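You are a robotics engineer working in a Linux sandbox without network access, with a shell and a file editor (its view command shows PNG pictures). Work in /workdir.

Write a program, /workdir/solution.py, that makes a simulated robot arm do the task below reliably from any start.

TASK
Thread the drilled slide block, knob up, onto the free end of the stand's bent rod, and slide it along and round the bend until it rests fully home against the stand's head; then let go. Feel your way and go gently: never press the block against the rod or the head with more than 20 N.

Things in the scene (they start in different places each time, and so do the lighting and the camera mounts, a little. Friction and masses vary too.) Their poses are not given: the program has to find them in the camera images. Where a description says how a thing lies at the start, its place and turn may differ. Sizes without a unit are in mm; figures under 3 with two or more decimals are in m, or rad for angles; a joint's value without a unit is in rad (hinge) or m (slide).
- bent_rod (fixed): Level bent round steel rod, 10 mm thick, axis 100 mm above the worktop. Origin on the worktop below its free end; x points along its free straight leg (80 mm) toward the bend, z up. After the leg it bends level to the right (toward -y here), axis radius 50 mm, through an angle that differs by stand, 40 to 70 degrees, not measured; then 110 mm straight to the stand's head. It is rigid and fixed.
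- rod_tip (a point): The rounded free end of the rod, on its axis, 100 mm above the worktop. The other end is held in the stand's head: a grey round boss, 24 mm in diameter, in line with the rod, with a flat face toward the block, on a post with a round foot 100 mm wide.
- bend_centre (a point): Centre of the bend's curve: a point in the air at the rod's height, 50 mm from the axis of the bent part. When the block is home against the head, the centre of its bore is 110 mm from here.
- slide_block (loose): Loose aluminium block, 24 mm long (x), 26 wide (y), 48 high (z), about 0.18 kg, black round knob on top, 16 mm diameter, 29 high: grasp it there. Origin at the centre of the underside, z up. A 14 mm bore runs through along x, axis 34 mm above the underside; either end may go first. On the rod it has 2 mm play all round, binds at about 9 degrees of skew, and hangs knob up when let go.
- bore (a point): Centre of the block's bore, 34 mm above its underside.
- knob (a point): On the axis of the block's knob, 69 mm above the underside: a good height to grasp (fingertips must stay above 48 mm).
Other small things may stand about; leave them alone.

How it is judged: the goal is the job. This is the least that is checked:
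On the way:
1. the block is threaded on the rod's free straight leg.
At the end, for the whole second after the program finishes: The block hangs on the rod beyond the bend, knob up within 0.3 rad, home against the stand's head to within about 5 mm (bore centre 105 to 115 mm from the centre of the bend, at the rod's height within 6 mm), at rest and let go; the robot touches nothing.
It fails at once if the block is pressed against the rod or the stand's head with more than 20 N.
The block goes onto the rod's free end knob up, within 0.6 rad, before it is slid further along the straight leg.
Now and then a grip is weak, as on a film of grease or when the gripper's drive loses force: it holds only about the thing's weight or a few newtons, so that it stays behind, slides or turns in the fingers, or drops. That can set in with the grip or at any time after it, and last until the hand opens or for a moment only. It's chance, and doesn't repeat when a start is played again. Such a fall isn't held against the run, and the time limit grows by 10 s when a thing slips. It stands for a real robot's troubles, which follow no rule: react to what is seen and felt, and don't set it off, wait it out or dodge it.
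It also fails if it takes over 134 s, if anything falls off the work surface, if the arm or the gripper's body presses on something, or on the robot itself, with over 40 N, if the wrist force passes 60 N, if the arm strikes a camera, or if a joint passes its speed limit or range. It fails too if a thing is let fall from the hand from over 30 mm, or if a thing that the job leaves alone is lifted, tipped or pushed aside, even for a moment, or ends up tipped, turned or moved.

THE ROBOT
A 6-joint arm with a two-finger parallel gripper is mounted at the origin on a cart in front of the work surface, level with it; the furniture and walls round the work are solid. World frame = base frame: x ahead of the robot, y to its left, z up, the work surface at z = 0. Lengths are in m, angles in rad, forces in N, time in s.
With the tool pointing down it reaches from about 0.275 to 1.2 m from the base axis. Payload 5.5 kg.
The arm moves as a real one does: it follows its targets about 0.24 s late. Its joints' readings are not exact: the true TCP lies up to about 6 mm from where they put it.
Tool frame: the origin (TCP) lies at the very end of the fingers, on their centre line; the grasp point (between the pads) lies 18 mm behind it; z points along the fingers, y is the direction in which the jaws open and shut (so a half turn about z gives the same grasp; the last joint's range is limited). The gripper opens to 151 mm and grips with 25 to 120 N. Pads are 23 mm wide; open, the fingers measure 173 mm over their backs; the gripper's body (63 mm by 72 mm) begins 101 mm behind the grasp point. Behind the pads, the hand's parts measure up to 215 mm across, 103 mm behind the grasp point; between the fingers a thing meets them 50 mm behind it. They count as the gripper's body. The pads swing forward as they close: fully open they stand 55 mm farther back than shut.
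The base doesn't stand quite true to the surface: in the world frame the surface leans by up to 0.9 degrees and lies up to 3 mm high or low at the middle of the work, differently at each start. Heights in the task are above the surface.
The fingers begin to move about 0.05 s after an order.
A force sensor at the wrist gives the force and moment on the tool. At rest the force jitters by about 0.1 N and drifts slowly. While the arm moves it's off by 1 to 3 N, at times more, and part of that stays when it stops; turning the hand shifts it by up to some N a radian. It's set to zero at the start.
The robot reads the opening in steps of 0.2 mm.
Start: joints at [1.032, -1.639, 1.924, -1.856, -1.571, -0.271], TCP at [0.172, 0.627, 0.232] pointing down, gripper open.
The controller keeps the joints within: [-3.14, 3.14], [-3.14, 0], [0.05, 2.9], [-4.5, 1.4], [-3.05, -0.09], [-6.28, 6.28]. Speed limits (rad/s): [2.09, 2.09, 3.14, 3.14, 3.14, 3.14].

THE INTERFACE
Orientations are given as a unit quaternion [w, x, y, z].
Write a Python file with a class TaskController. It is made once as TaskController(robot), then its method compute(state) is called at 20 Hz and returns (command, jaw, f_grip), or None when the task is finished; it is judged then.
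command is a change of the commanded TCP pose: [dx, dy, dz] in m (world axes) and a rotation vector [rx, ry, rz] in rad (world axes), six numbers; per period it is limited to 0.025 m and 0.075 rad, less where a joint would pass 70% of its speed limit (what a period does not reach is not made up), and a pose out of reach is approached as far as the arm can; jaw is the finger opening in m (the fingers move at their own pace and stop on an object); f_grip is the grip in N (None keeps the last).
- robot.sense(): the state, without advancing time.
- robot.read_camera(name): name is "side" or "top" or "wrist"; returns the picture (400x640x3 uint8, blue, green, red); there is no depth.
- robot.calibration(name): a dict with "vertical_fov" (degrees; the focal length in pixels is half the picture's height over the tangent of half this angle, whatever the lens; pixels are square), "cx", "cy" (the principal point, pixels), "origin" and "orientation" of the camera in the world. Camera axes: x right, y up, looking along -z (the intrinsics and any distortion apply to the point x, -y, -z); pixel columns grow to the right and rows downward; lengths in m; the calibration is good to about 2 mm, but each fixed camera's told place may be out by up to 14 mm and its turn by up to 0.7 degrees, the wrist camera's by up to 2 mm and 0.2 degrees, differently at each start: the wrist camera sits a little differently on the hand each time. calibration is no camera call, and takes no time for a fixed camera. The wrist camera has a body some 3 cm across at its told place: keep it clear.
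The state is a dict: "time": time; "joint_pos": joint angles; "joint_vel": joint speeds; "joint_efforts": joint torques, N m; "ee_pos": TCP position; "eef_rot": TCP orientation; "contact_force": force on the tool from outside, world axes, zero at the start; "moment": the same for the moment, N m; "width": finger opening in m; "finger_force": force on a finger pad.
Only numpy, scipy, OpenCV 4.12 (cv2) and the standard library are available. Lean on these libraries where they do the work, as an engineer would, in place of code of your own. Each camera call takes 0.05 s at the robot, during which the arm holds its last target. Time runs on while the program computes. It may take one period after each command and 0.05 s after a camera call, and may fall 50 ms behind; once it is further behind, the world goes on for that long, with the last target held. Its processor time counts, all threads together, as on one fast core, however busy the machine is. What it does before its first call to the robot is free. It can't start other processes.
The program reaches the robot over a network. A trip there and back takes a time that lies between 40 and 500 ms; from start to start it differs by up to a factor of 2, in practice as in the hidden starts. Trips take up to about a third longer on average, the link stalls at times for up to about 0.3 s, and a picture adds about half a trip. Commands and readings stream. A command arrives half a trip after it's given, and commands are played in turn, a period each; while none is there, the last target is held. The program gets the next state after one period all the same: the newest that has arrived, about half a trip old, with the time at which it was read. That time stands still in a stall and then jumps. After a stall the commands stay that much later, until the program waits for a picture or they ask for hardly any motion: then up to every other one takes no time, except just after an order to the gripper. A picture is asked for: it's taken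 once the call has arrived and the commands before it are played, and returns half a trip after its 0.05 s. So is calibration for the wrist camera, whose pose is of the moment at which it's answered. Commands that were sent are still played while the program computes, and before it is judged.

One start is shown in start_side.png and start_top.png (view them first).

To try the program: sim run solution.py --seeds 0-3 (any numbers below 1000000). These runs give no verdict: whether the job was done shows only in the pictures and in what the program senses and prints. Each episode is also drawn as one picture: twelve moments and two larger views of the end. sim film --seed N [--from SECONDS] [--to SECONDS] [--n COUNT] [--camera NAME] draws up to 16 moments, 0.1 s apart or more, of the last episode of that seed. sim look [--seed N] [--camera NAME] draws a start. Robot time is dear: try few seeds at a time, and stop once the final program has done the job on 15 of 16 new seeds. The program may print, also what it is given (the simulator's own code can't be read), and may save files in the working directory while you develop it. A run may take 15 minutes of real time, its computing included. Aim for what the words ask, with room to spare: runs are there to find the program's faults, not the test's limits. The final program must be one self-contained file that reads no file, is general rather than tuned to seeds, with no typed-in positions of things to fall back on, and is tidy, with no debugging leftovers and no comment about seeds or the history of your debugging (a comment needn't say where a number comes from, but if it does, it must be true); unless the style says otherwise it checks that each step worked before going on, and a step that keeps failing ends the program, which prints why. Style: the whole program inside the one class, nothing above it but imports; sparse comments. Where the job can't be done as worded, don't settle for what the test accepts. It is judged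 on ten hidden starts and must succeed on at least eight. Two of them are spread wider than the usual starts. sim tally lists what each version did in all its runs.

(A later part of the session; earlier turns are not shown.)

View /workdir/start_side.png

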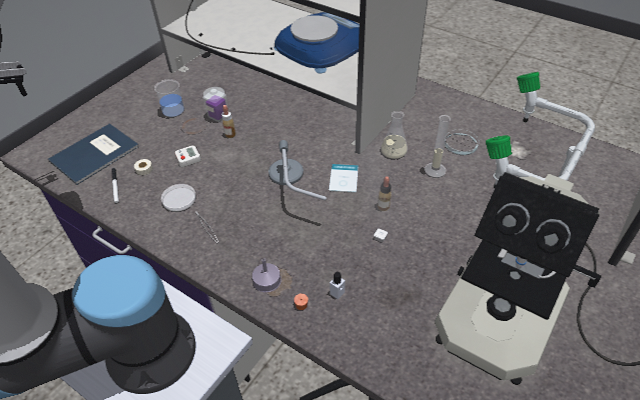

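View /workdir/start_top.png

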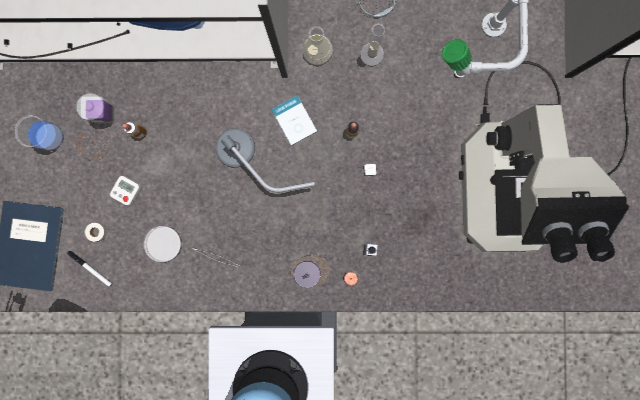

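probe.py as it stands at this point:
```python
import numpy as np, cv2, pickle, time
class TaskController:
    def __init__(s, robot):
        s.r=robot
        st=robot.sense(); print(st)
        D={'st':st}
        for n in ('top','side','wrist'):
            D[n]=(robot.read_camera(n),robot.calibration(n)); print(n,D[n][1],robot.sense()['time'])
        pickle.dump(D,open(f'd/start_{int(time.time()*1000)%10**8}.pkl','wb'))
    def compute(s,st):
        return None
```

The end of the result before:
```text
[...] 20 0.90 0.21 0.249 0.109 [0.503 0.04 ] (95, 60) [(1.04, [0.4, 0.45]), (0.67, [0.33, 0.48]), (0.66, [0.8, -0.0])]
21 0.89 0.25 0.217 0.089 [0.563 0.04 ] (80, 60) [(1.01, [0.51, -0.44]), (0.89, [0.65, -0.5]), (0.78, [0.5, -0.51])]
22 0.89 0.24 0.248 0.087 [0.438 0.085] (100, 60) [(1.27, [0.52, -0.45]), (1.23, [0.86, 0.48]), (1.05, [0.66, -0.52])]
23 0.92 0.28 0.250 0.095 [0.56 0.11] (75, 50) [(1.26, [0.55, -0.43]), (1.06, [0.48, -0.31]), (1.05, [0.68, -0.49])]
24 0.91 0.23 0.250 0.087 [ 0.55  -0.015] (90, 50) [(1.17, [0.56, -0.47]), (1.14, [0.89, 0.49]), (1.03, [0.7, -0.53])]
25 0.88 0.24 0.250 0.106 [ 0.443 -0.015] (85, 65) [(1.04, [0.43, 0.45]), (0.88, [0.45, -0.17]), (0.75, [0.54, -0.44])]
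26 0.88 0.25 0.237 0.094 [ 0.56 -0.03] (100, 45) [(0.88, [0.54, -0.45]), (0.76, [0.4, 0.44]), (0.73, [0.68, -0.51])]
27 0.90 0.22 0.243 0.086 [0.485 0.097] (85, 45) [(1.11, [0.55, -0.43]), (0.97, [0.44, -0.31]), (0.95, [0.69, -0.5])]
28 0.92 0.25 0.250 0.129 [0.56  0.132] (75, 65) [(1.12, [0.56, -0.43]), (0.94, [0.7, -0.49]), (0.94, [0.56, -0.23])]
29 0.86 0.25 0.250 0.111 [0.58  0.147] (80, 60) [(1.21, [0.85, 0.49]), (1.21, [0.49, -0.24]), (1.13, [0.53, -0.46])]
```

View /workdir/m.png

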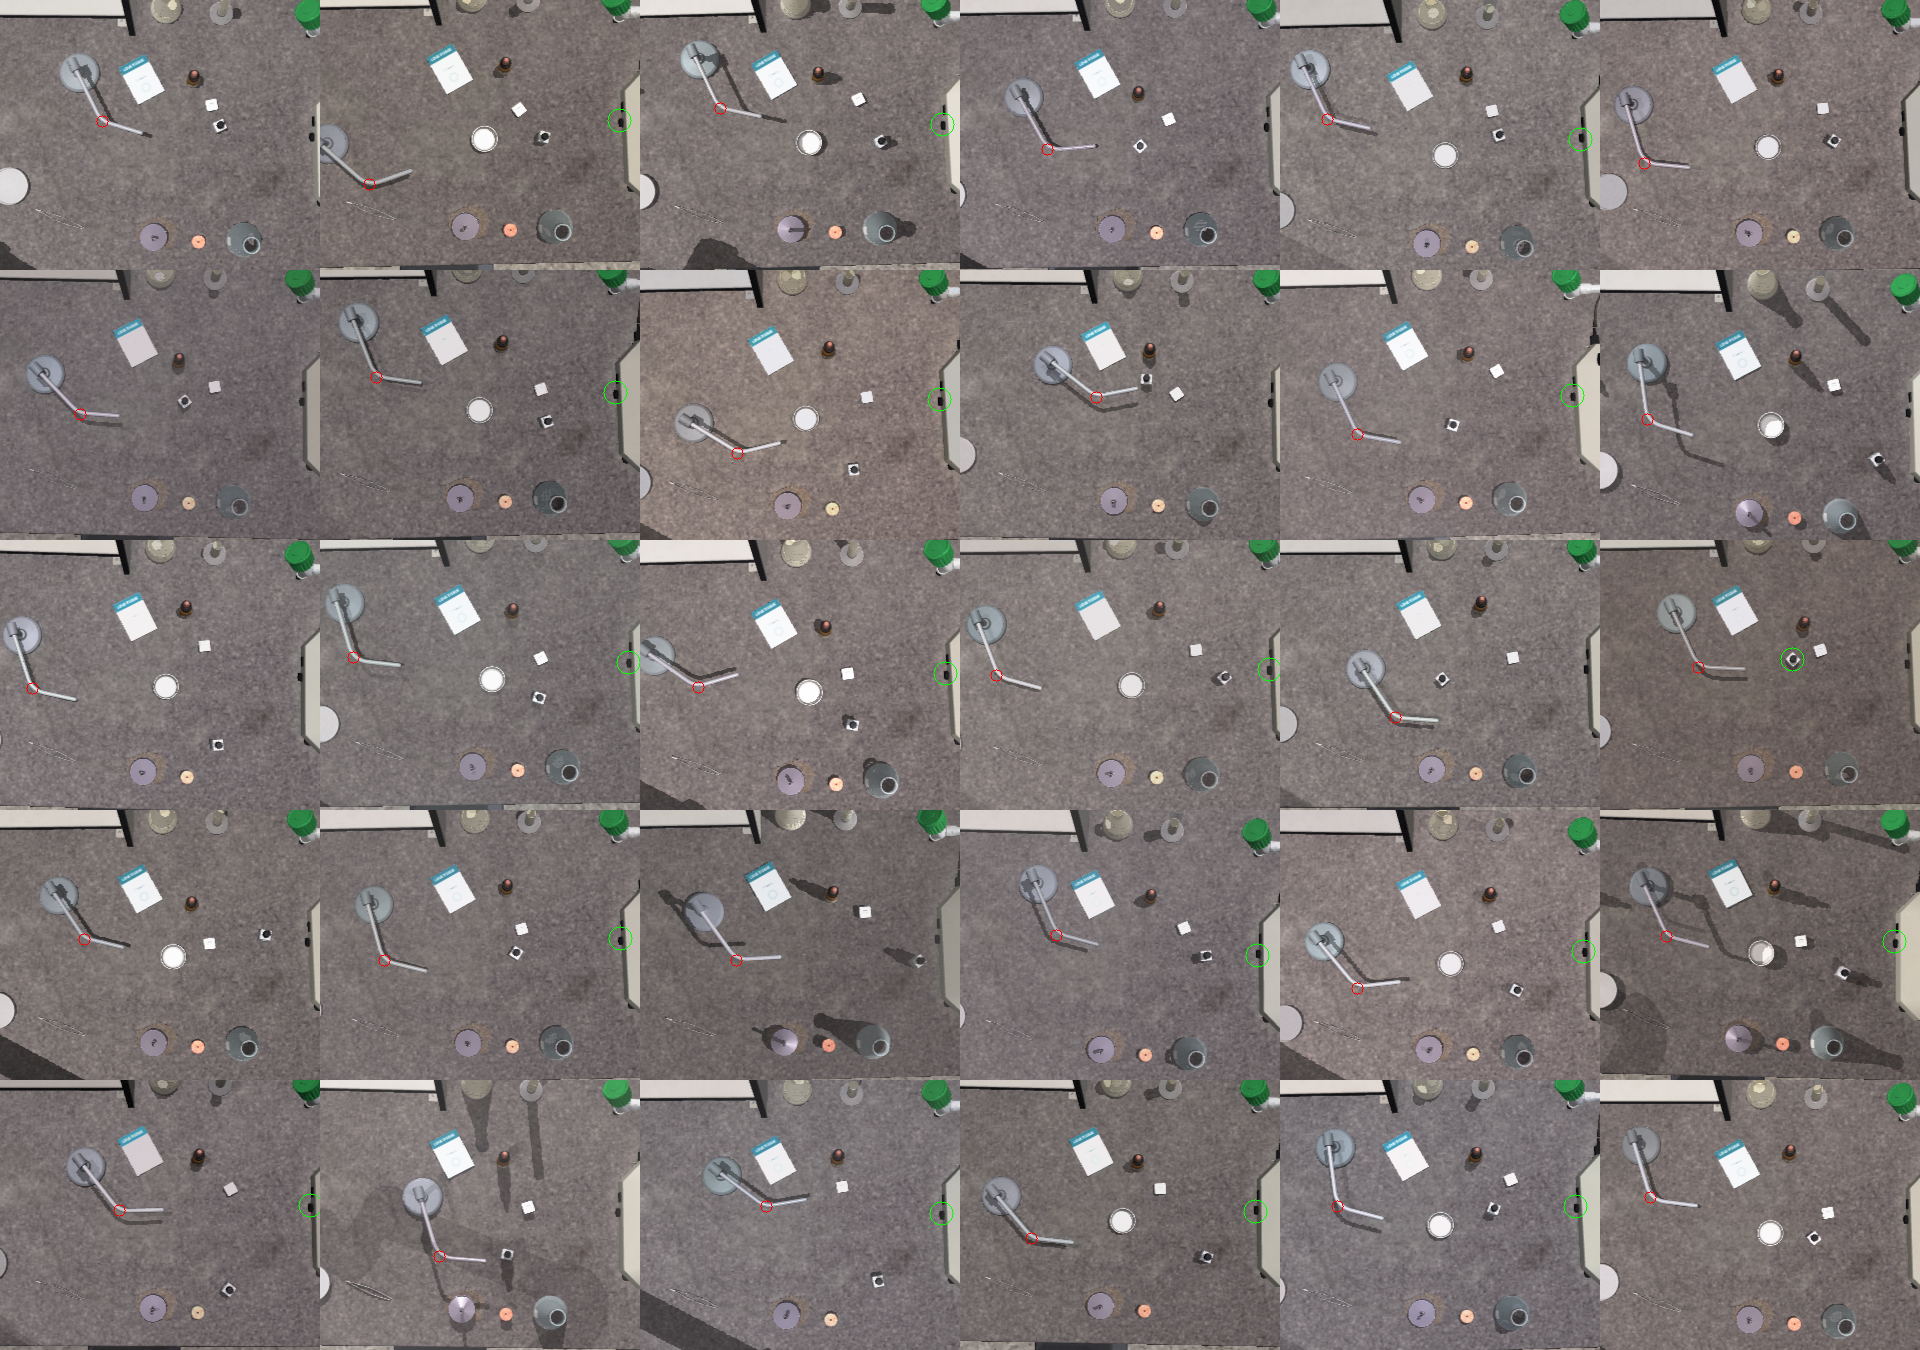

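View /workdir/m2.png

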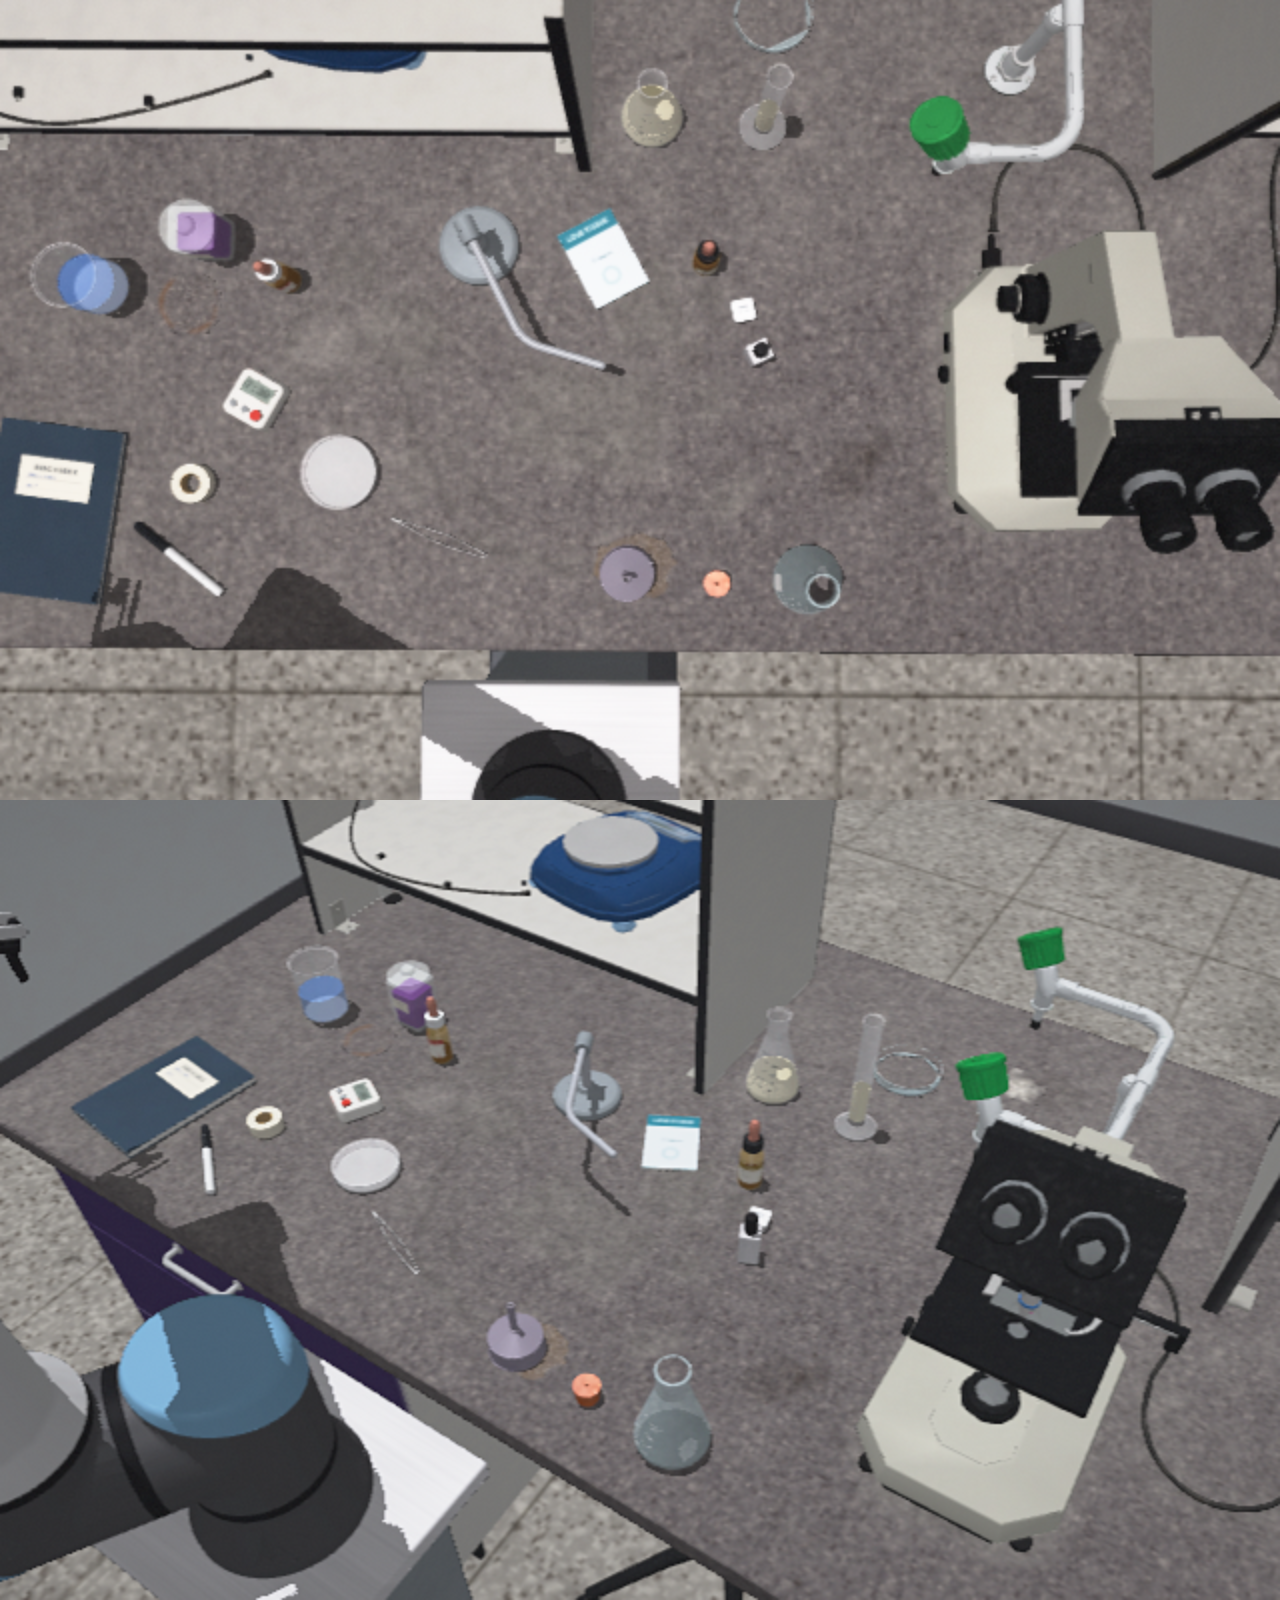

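```bash
cd /workdir; cat > probe.py <<'E'
import numpy as np, cv2, pickle, time
from scipy.spatial.transform import Rotation as Rot
def down(y): return Rot.from_euler('z',y)*Rot.from_euler('x',np.pi)
class TaskController:
    def __init__(s, robot):
        s.r=robot; s.st=robot.sense(); s.p=s.st['ee_pos'].copy(); s.R=Rot.from_quat(s.st['eef_rot'],scalar_first=True); s.jaw=.04; s.g=s.run(); s.log=[]; s.V=[]
    def compute(s,st):
        s.st=st; s.log.append((st,s.p.copy(),s.R.as_quat()))
        o=next(s.g,None)
        if o is None: pickle.dump((s.log,s.V),open('d/probe1.pkl','wb'))
        return o
    def step(s,p,R):
        c=np.r_[p-s.p,(R*s.R.inv()).as_rotvec()]; s.p=p; s.R=R; return c,s.jaw,60
    def move(s,p,R,v=.25,w=.9):
        p=np.array(p,float);p0,R0=s.p,s.R; rv=(R*R0.inv()).as_rotvec()
        n=int(max(np.linalg.norm(p-p0)/v*1.5,np.linalg.norm(rv)/w*1.5,.5)*20)
        for i in range(1,n+1):
            t=i/n; t=t*t*(3-2*t); yield s.step(p0+(p-p0)*t,Rot.from_rotvec(rv*t)*R0)
    def wait(s,n):
        for i in range(n): yield s.step(s.p,s.R)
    def shot(s):
        yield from s.wait(20)
        im=s.r.read_camera('wrist'); c=s.r.calibration('wrist'); s.V.append((im,c,s.r.sense()))
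    def run(s):
        yield from s.move([.42,.35,.25],down(0))
        yield from s.move([.55,.05,.2],down(np.radians(-105)))
        for p in ([.62,.07,.14],[.52,.07,.14],[.50,-.09,.14],[.62,-.12,.14]):
            yield from s.move(p,s.R); yield from s.shot()
        for p,y in (([.56,-.25,.13],-105),([.56,-.25,.13],-15),([.56,-.25,.13],75),([.56,-.21,.13],75)):
            yield from s.move(p,down(np.radians(y))); yield from s.shot()
        s.jaw=.016
        yield from s.shot()
        yield from s.move(s.p+[0,.02,0],s.R,.005); yield from s.wait(20)
        yield from s.move(s.p+[0,-.04,0],s.R,.015); yield from s.wait(20)
E
sim run probe.py --seeds 0; python3 -c "
import pickle,cv2,numpy as np
from scipy.spatial.transform import Rotation as Rot
np.set_printoptions(precision=4,suppress=True,linewidth=170)
L,V=pickle.load(open('d/probe1.pkl','rb'))
for im,c,st in V:
  R=Rot.from_quat(st['eef_rot'],scalar_first=True)
  print(st['time'],R.inv().apply(c['origin']-st['ee_pos'])*1000,np.degrees((R.inv()*Rot.from_quat(c['orientation'],scalar_first=True)).as_euler('xyz')),st['joint_pos'])
cv2.imwrite('m.png',np.vstack([np.hstack([v[0] for v in V[i:i+3]]) for i in (0,3,6)]))
for st,p,q in L[::6]: print('%.2f'%st['time'],p,((st['ee_pos']-p)*1000).round(2),st['contact_force'].round(2),st['moment'].round(3),st['width'],abs(st['joint_vel']).max().round(3))
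"
```

View /workdir/m.png

```text
seed 0: ran (46.25 s)
  peaks (forces smoothed over 0.04 s; joint_speed as a share of its limit): {'wrist_N': 1.37, 'joint_speed': 0.28}
seed 0 drawn, picture: /workdir/pics/film_2_0.png
1 run
7.6417 [  95.9065  -21.4523 -223.2436] [159.4597   0.0382  89.9934] [-0.1702 -1.6239  2.0836 -2.0305 -1.5708  1.6625]
10.2083 [  95.9039  -21.4677 -223.2584] [159.4595   0.0379  89.992 ] [-0.2042 -1.8088  2.2367 -1.9987 -1.5708  1.6285]
13.1833 [  95.8971  -21.4677 -223.2709] [159.4602   0.0368  89.992 ] [-0.5276 -1.8426  2.2605 -1.9887 -1.5708  1.305 ]
15.95 [  95.9024  -21.4622 -223.2443] [159.4595   0.039   89.9929] [-0.4703 -1.6107  2.0712 -2.0313 -1.5708  1.3623]
18.8167 [  95.8965  -21.4756 -223.2657] [159.4605   0.0359  89.9929] [-0.7075 -1.6341  2.1128 -2.0494 -1.5708  1.1251]
23.4167 [  95.9035  -21.4508 -223.2547] [159.459    0.0371  89.9936] [-0.7075 -1.6341  2.1128 -2.0495 -1.5708 -0.4457]
28.075 [  95.9112  -21.459  -223.2625] [159.4601   0.0378  89.9919] [-0.7076 -1.6341  2.1128 -2.0495 -1.5708 -2.0165]
30.5833 [  95.9076  -21.452  -223.2609] [159.4612   0.0386  89.9928] [-0.654  -1.6611  2.1373 -2.0469 -1.5708 -1.9629]
32.6083 [  95.9051  -21.4645 -223.2463] [159.4606   0.0363  89.9937] [-0.654  -1.6611  2.1372 -2.047  -1.5708 -1.9629]
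0.00 [0.172  0.6268 0.232 ] [0. 0. 0.] [0. 0. 0.] [-0.    -0.001  0.001] 0.150822 0.003
0.11 [0.1846 0.6128 0.2329] [-12.58  14.06  -0.9 ] [-0.03  0.06 -0.01] [ 0.009  0.007 -0.006] 0.150822 0.003
0.40 [0.2173 0.5763 0.2353] [-44.58  49.77  -3.23] [-0.7   0.36  0.27] [ 0.046  0.04  -0.017] 0.134379 0.037
0.70 [0.2626 0.5257 0.2386] [-77.36  86.54  -5.6 ] [-1.18  0.47 -0.19] [0.086 0.056 0.   ] 0.080514 0.208
1.01 [0.3129 0.4696 0.2422] [-95.69 107.71  -6.84] [ 1.17  0.7  -0.52] [ 0.033  0.038 -0.01 ] 0.040068 0.351
1.31 [0.3607 0.4162 0.2457] [-100.29  113.53   -7.14] [-1.11  0.23 -0.89] [ 0.004 -0.02  -0.017] 0.040068 0.411
1.61 [0.3984 0.3741 0.2484] [-90.12 102.49  -6.46] [1.91 1.04 1.21] [-0.038 -0.056 -0.024] 0.040068 0.449
1.92 [0.4185 0.3517 0.2499] [-62.04  71.04  -4.49] [ 3.77 -2.11  0.61] [-0.098 -0.107 -0.025] 0.040068 0.413
2.22 [0.4216 0.3463 0.2494] [-27.59  33.84  -1.28] [ 1.71 -3.65  0.48] [-0.152 -0.124 -0.036] 0.040068 0.285
2.52 [0.4293 0.3285 0.2464] [-14.53  27.73   3.19] [ 2.44 -3.45 -0.33] [-0.151 -0.146 -0.038] 0.040068 0.1
2.81 [0.4421 0.2989 0.2415] [-20.97  47.74   7.8 ] [ 2.82 -2.75 -0.26] [-0.064 -0.06  -0.032] 0.040068 0.142
3.12 [0.4585 0.2611 0.2352] [-29.41  68.08  11.32] [ 3.05 -2.88 -0.44] [-0.065 -0.071 -0.039] 0.040068 0.3
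3.41 [0.477  0.2184 0.2281] [-35.9   83.49  13.91] [ 1.56 -4.11  0.65] [-0.091 -0.054 -0.025] 0.040068 0.433
3.71 [0.4961 0.1743 0.2207] [-38.99  91.11  15.2 ] [ 2.13 -5.57  0.17] [-0.123 -0.063 -0.037] 0.040068 0.525
4.02 [0.5144 0.1322 0.2137] [-38.52  90.3   15.03] [ 1.42 -4.06  0.8 ] [-0.149 -0.047 -0.055] 0.040068 0.577
4.31 [0.5303 0.0955 0.2076] [-35.98  84.57  14.08] [ 1.39 -5.59 -0.34] [-0.184 -0.036 -0.066] 0.040068 0.585
4.62 [0.5423 0.0677 0.2029] [-29.39  69.23  11.54] [ 0.83 -6.81 -0.09] [-0.207 -0.01  -0.062] 0.040068 0.554
4.91 [0.5491 0.0521 0.2004] [-20.68  48.79   8.11] [ 0.9  -6.97  0.29] [-0.229  0.028 -0.073] 0.040068 0.475
5.22 [0.5628 0.0537 0.189 ] [-21.82  17.84  14.56] [ 0.33 -7.7  -0.01] [-0.239  0.027 -0.057] 0.040068 0.332
5.51 [0.6139 0.0683 0.1452] [-66.08 -13.    55.62] [-1.43 -7.32  0.38] [-0.258  0.049 -0.065] 0.040068 0.143
5.82 [0.62 0.07 0.14] [-54.11 -15.06  47.13] [-1.82 -7.62  1.14] [-0.253  0.199 -0.052] 0.040068 0.308
6.12 [0.62 0.07 0.14] [-14.28  -4.42  12.73] [-0.69 -5.83 -0.63] [-0.159 -0.097 -0.071] 0.040068 0.229
6.42 [0.62 0.07 0.14] [-1.81 -0.54  1.56] [-1.49 -6.24 -0.45] [-0.197  0.014 -0.059] 0.040068 0.032
7.74 [0.6113 0.07   0.14  ] [ 8.7   0.01 -0.01] [-1.3  -6.35  0.05] [-0.208  0.06  -0.04 ] 0.040068 0.005
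8.04 [0.5383 0.07   0.14  ] [81.73  0.01  0.02] [-1.29 -6.27 -0.02] [-0.218  0.05  -0.064] 0.040068 0.003
8.32 [0.52 0.07 0.14] [85.1  -0.11  0.15] [ 0.36 -7.93  0.65] [-0.213 -0.182 -0.055] 0.040068 0.252
8.64 [0.52 0.07 0.14] [26.96 -0.22  0.83] [-2.39 -8.5  -0.47] [-0.211  0.261 -0.047] 0.040068 0.306
8.94 [0.52 0.07 0.14] [3.55 0.01 0.23] [-1.9  -6.76 -0.19] [-0.197  0.1   -0.055] 0.040068 0.049
10.27 [0.5198 0.0687 0.14  ] [0.16 1.3  0.03] [-1.17 -6.41 -0.01] [-0.213  0.044 -0.073] 0.040068 0.003
10.55 [0.5139 0.0208 0.14  ] [ 6.13 49.17  0.  ] [-1.09 -6.46  0.02] [-0.208  0.064 -0.067] 0.040068 0.002
10.85 [ 0.5047 -0.0522  0.14  ] [ 14.63 116.7    0.04] [-1.52 -6.15 -0.52] [-0.023  0.044 -0.059] 0.040068 0.143
11.15 [ 0.5  -0.09  0.14] [ 14.51 110.35   0.05] [-2.17 -5.72 -0.52] [-0.1    0.058 -0.067] 0.040068 0.426
11.47 [ 0.5  -0.09  0.14] [ 6.35 42.08  0.04] [-1.17 -7.64 -1.73] [-0.295  0.07  -0.056] 0.040068 0.389
11.77 [ 0.5  -0.09  0.14] [1.18 6.72 0.01] [-1.44 -7.56  0.2 ] [-0.278  0.074 -0.05 ] 0.040068 0.096
12.06 [ 0.5  -0.09  0.14] [0.15 0.81 0.01] [-1.1  -6.28 -0.21] [-0.192  0.067 -0.065] 0.040068 0.012
13.38 [ 0.5238 -0.0959  0.14  ] [-23.79   5.96   0.  ] [-1.1  -6.29 -0.1 ] [-0.214  0.049 -0.052] 0.040068 0.002
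13.68 [ 0.5962 -0.1141  0.14  ] [-95.79  24.03   0.  ] [-1.47 -6.16 -0.04] [-0.181  0.15  -0.066] 0.040068 0.029
13.98 [ 0.62 -0.12  0.14] [-94.37  23.47   0.47] [-3.27 -6.33  1.99] [-0.146  0.228 -0.054] 0.040068 0.332
14.29 [ 0.62 -0.12  0.14] [-32.9    7.76   1.08] [-0.03 -6.2   0.8 ] [-0.252 -0.118 -0.047] 0.040068 0.333
14.59 [ 0.62 -0.12  0.14] [-4.59  1.03  0.24] [-0.68 -6.33 -0.2 ] [-0.213 -0.013 -0.067] 0.040068 0.061
14.88 [ 0.62 -0.12  0.14] [-0.54  0.14  0.03] [-1.33 -6.64 -0.23] [-0.209  0.043 -0.055] 0.040068 0.008
16.24 [ 0.6029 -0.1572  0.1371] [17.13 37.18  2.86] [-1.32 -6.49  0.04] [-0.183  0.049 -0.06 ] 0.040068 0.002
16.54 [ 0.5725 -0.2229  0.1321] [46.1  99.84  7.71] [-1.18 -5.34 -0.04] [-0.04  -0.016 -0.066] 0.040068 0.09
16.85 [ 0.56 -0.25  0.13] [44.   94.47  7.32] [-0.18 -6.24  0.61] [-0.067 -0.006 -0.073] 0.040068 0.284
17.12 [ 0.56 -0.25  0.13] [20.86 43.22  3.38] [-1.78 -5.89  2.39] [-0.272  0.1   -0.061] 0.040068 0.338
17.45 [ 0.56 -0.25  0.13] [3.09 6.04 0.5 ] [-1.65 -7.01 -0.63] [-0.295  0.089 -0.076] 0.040068 0.08
17.74 [ 0.56 -0.25  0.13] [0.38 0.77 0.06] [-1.5  -6.52 -0.11] [-0.196  0.046 -0.07 ] 0.040068 0.012
19.07 [ 0.56 -0.25  0.13] [ 0.03 -0.    0.04] [-1.24 -6.26  0.01] [-0.182  0.057 -0.058] 0.040068 0.006
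19.36 [ 0.56 -0.25  0.13] [-0.01  0.03 -0.  ] [-1.35 -6.4  -0.34] [-0.183  0.041 -0.058] 0.040068 0.036
19.67 [ 0.56 -0.25  0.13] [-0.01  0.02 -0.  ] [-1.1  -5.99 -0.42] [-0.185  0.053 -0.065] 0.040068 0.295
19.97 [ 0.56 -0.25  0.13] [0.   0.02 0.01] [-0.57 -7.15  0.27] [-0.183  0.039 -0.057] 0.040068 0.571
20.27 [ 0.56 -0.25  0.13] [-0.01  0.03  0.01] [ 0.21 -7.22  0.25] [-0.187  0.01  -0.074] 0.040068 0.771
20.55 [ 0.56 -0.25  0.13] [-0.    0.02  0.01] [ 0.61 -6.33 -0.09] [-0.196 -0.023 -0.055] 0.040068 0.867
20.85 [ 0.56 -0.25  0.13] [0.02 0.   0.03] [ 1.8  -6.02  0.76] [-0.165 -0.049 -0.056] 0.040068 0.878
21.17 [ 0.56 -0.25  0.13] [-0.    0.02  0.02] [ 3.02 -5.12  0.27] [-0.139 -0.068 -0.044] 0.040068 0.788
21.44 [ 0.56 -0.25  0.13] [-0.    0.02  0.01] [ 2.05 -4.38  0.53] [-0.118 -0.074 -0.042] 0.040068 0.622
21.76 [ 0.56 -0.25  0.13] [-0.01  0.02  0.  ] [ 2.81 -3.32  0.41] [-0.096 -0.077 -0.06 ] 0.040068 0.332
22.05 [ 0.56 -0.25  0.13] [0.   0.01 0.  ] [ 2.61 -3.67  0.18] [-0.101 -0.083 -0.038] 0.040068 0.069
22.37 [ 0.56 -0.25  0.13] [-0.01 -0.    0.01] [ 2.69 -3.38  0.1 ] [-0.115 -0.07  -0.042] 0.040068 0.008
23.64 [ 0.56 -0.25  0.13] [-0.02  0.01 -0.02] [ 2.67 -3.59  0.14] [-0.104 -0.092 -0.027] 0.040068 0.004
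23.96 [ 0.56 -0.25  0.13] [0.   0.02 0.03] [ 2.99 -3.56  0.08] [-0.093 -0.08  -0.058] 0.040068 0.035
24.25 [ 0.56 -0.25  0.13] [0.01 0.01 0.02] [ 3.23 -3.39  0.23] [-0.095 -0.088 -0.037] 0.040068 0.275
24.57 [ 0.56 -0.25  0.13] [-0.    0.    0.01] [ 3.11 -2.88  0.71] [-0.074 -0.077 -0.037] 0.040068 0.573
24.85 [ 0.56 -0.25  0.13] [0.01 0.   0.03] [ 3.13 -2.43 -0.44] [-0.059 -0.074 -0.031] 0.040068 0.759
25.16 [ 0.56 -0.25  0.13] [-0.01  0.    0.01] [ 2.15 -2.55  0.4 ] [-0.014 -0.052 -0.02 ] 0.040068 0.853
25.45 [ 0.56 -0.25  0.13] [-0.01  0.01 -0.  ] [ 1.7  -0.9  -0.21] [-0.012 -0.054 -0.021] 0.040068 0.881
25.77 [ 0.56 -0.25  0.13] [-0.01  0.01 -0.  ] [1.43 0.15 0.99] [ 0.015 -0.027  0.002] 0.040068 0.793
26.05 [ 0.56 -0.25  0.13] [-0.    0.02  0.01] [ 0.19 -0.6   0.11] [ 0.031 -0.001 -0.003] 0.040068 0.624
26.35 [ 0.56 -0.25  0.13] [0.01 0.02 0.01] [ 0.36 -0.35  0.01] [ 0.045 -0.001  0.007] 0.040068 0.347
26.65 [ 0.56 -0.25  0.13] [0.   0.01 0.01] [0.03 0.3  0.05] [ 0.026  0.013 -0.003] 0.040068 0.073
26.92 [ 0.56 -0.25  0.13] [0.01 0.02 0.02] [-0.01  0.15 -0.06] [0.026 0.006 0.006] 0.040068 0.014
28.30 [ 0.56 -0.23  0.13] [ -0.01 -19.97   0.01] [-0.    0.19  0.02] [0.022 0.001 0.001] 0.040068 0.004
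28.42 [ 0.56 -0.21  0.13] [ -0.01 -39.97  -0.  ] [-0.09  0.21  0.07] [ 0.024  0.007 -0.013] 0.040068 0.002
28.93 [ 0.56 -0.21  0.13] [  0.03 -28.52   0.02] [ 0.19 -0.24  0.08] [-0.033  0.021 -0.011] 0.040068 0.035
29.22 [ 0.56 -0.21  0.13] [  0.09 -11.22   0.02] [ 0.34 -0.5   0.14] [ 0.101  0.013 -0.004] 0.040068 0.088
29.50 [ 0.56 -0.21  0.13] [ 0.03 -1.64  0.02] [-0.22  0.73  0.12] [0.054 0.    0.008] 0.040068 0.018
30.83 [ 0.56 -0.21  0.13] [ 0.01 -0.    0.03] [ 0.06  0.14 -0.05] [0.027 0.021 0.002] 0.040068 0.004
31.13 [ 0.56 -0.21  0.13] [-0.01  0.01  0.  ] [-0.05  0.09 -0.05] [0.035 0.002 0.003] 0.025704 0.003
31.43 [ 0.56 -0.21  0.13] [-0.02 -0.    0.  ] [0.03 0.07 0.01] [0.025 0.01  0.003] 0.016065 0.001
32.75 [ 0.56 -0.21  0.13] [ 0.   -0.01  0.02] [0.11 0.09 0.09] [0.029 0.01  0.01 ] 0.016065 0.003
33.03 [ 0.56   -0.2097  0.13  ] [-0.02 -0.3  -0.  ] [0.01 0.07 0.1 ] [ 0.02   0.015 -0.002] 0.016065 0.002
33.36 [ 0.56   -0.2091  0.13  ] [-0.   -0.79  0.02] [0.1  0.06 0.08] [0.026 0.    0.003] 0.016065 0.004
33.66 [ 0.56   -0.2084  0.13  ] [-0.   -1.29 -0.01] [0.1  0.08 0.06] [ 0.026  0.004 -0.004] 0.016065 0.003
33.95 [ 0.56   -0.2074  0.13  ] [-0.   -1.77  0.02] [0.03 0.04 0.25] [0.03  0.013 0.006] 0.016065 0.003
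34.23 [ 0.56   -0.2062  0.13  ] [-0.01 -2.23  0.01] [0.07 0.   0.03] [ 0.026  0.016 -0.021] 0.016065 0.005
34.55 [ 0.56  -0.205  0.13 ] [-0.   -2.5   0.02] [-0.1   0.15  0.25] [ 0.021  0.008 -0.005] 0.016065 0.006
34.85 [ 0.56   -0.2036  0.13  ] [ 0.01 -2.78  0.02] [0.09 0.33 0.13] [0.034 0.02  0.008] 0.016065 0.007
35.16 [ 0.56   -0.2021  0.13  ] [ 0.   -2.93  0.01] [ 0.33 -0.17  0.02] [ 0.001  0.015 -0.011] 0.016065 0.008
35.45 [ 0.56   -0.2006  0.13  ] [-0.01 -3.1  -0.01] [-0.13 -0.15  0.13] [0.015 0.001 0.009] 0.016065 0.008
35.74 [ 0.56   -0.1991  0.13  ] [-0.03 -3.2  -0.01] [-0.09  0.   -0.15] [0.022 0.013 0.   ] 0.016065 0.008
36.06 [ 0.56   -0.1976  0.13  ] [ 0.   -3.12  0.  ] [0.04 0.1  0.37] [ 0.032 -0.001 -0.002] 0.016065 0.008
36.36 [ 0.56   -0.1962  0.13  ] [-0.   -3.07  0.02] [-0.24 -0.19 -0.09] [0.018 0.014 0.014] 0.016065 0.009
36.66 [ 0.56   -0.1948  0.13  ] [-0.   -2.95  0.  ] [-0.02  0.03 -0.02] [0.019 0.012 0.002] 0.016065 0.008
36.93 [ 0.56   -0.1936  0.13  ] [-0.01 -2.87  0.01] [ 0.09  0.44 -0.04] [ 0.019  0.007 -0.001] 0.016065 0.007
37.25 [ 0.56   -0.1924  0.13  ] [ 0.01 -2.54  0.03] [ 0.   -0.1   0.19] [0.016 0.01  0.01 ] 0.016065 0.007
37.54 [ 0.56   -0.1915  0.13  ] [-0.   -2.25  0.02] [ 0.1  -0.3  -0.02] [0.012 0.013 0.013] 0.016065 0.01
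37.86 [ 0.56   -0.1908  0.13  ] [-0.01 -1.77 -0.  ] [-0.17 -0.08  0.24] [0.033 0.009 0.015] 0.016065 0.004
38.16 [ 0.56   -0.1903  0.13  ] [-0.01 -1.33 -0.  ] [-0.09 -0.02  0.14] [0.021 0.011 0.003] 0.016065 0.005
38.45 [ 0.56 -0.19  0.13] [ 0.   -0.83  0.01] [0.12 0.01 0.09] [ 0.025  0.007 -0.006] 0.016065 0.005
38.76 [ 0.56 -0.19  0.13] [ 0.   -0.32  0.02] [ 0.24 -0.02  0.18] [0.03  0.014 0.003] 0.016065 0.003
39.05 [ 0.56 -0.19  0.13] [-0.   -0.05  0.  ] [0.15 0.05 0.16] [ 0.027  0.029 -0.017] 0.016065 0.003
39.35 [ 0.56 -0.19  0.13] [-0.01 -0.    0.02] [0.05 0.06 0.07] [0.035 0.023 0.003] 0.016065 0.003
39.66 [ 0.56   -0.1901  0.13  ] [-0.02  0.08 -0.  ] [0.09 0.12 0.05] [ 0.028  0.008 -0.015] 0.016065 0.006
39.95 [ 0.56   -0.1911  0.13  ] [0.   1.12 0.02] [0.1  0.09 0.1 ] [ 0.034  0.027 -0.011] 0.016065 0.003
40.26 [ 0.56   -0.1932  0.13  ] [-0.01  3.1   0.02] [0.01 0.16 0.12] [0.017 0.024 0.005] 0.016065 0.003
40.56 [ 0.56   -0.1963  0.13  ] [0.01 5.14 0.02] [0.2  0.13 0.13] [ 0.041  0.016 -0.001] 0.016065 0.008
40.86 [ 0.56   -0.1999  0.13  ] [0.   6.82 0.02] [-0.14  0.19  0.17] [ 0.029  0.023 -0.01 ] 0.016065 0.01
41.16 [ 0.56   -0.2041  0.13  ] [0.01 8.06 0.02] [0.08 0.03 0.14] [ 0.04  -0.006 -0.005] 0.016065 0.016
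41.46 [ 0.56   -0.2085  0.13  ] [-0.    8.91  0.01] [ 0.37  0.09 -0.53] [ 0.042  0.02  -0.005] 0.016065 0.019
41.76 [ 0.56  -0.213  0.13 ] [-0.    9.29  0.01] [0.13 0.71 0.08] [0.033 0.005 0.001] 0.016065 0.021
42.06 [ 0.56   -0.2173  0.13  ] [-0.01  9.27  0.02] [0.51 0.25 0.11] [ 0.028  0.013 -0.01 ] 0.016065 0.023
42.35 [ 0.56   -0.2214  0.13  ] [-0.    8.95  0.02] [ 0.27 -0.01 -0.18] [ 0.026  0.024 -0.   ] 0.016065 0.022
42.66 [ 0.56   -0.2248  0.13  ] [0.01 7.96 0.02] [ 0.29 -0.06  0.14] [0.04  0.017 0.002] 0.016065 0.02
42.96 [ 0.56   -0.2276  0.13  ] [-0.03  6.64 -0.  ] [ 0.01  0.3  -0.11] [ 0.028  0.014 -0.01 ] 0.016065 0.02
43.26 [ 0.56   -0.2294  0.13  ] [0.01 4.95 0.02] [0.02 0.15 0.23] [ 0.036  0.022 -0.001] 0.016065 0.016
43.56 [ 0.56 -0.23  0.13] [0.01 2.8  0.01] [ 0.18  0.47 -0.05] [ 0.031  0.014 -0.011] 0.016065 0.01
43.86 [ 0.56 -0.23  0.13] [-0.    0.93 -0.  ] [-0.23  0.18  0.11] [0.039 0.014 0.008] 0.016065 0.004
44.16 [ 0.56 -0.23  0.13] [-0.01  0.16  0.  ] [-0.03  0.22  0.1 ] [0.026 0.004 0.004] 0.016065 0.003
44.46 [ 0.56 -0.23  0.13] [0.01 0.04 0.01] [-0.11  0.24  0.03] [ 0.034  0.024 -0.007] 0.016065 0.002
```

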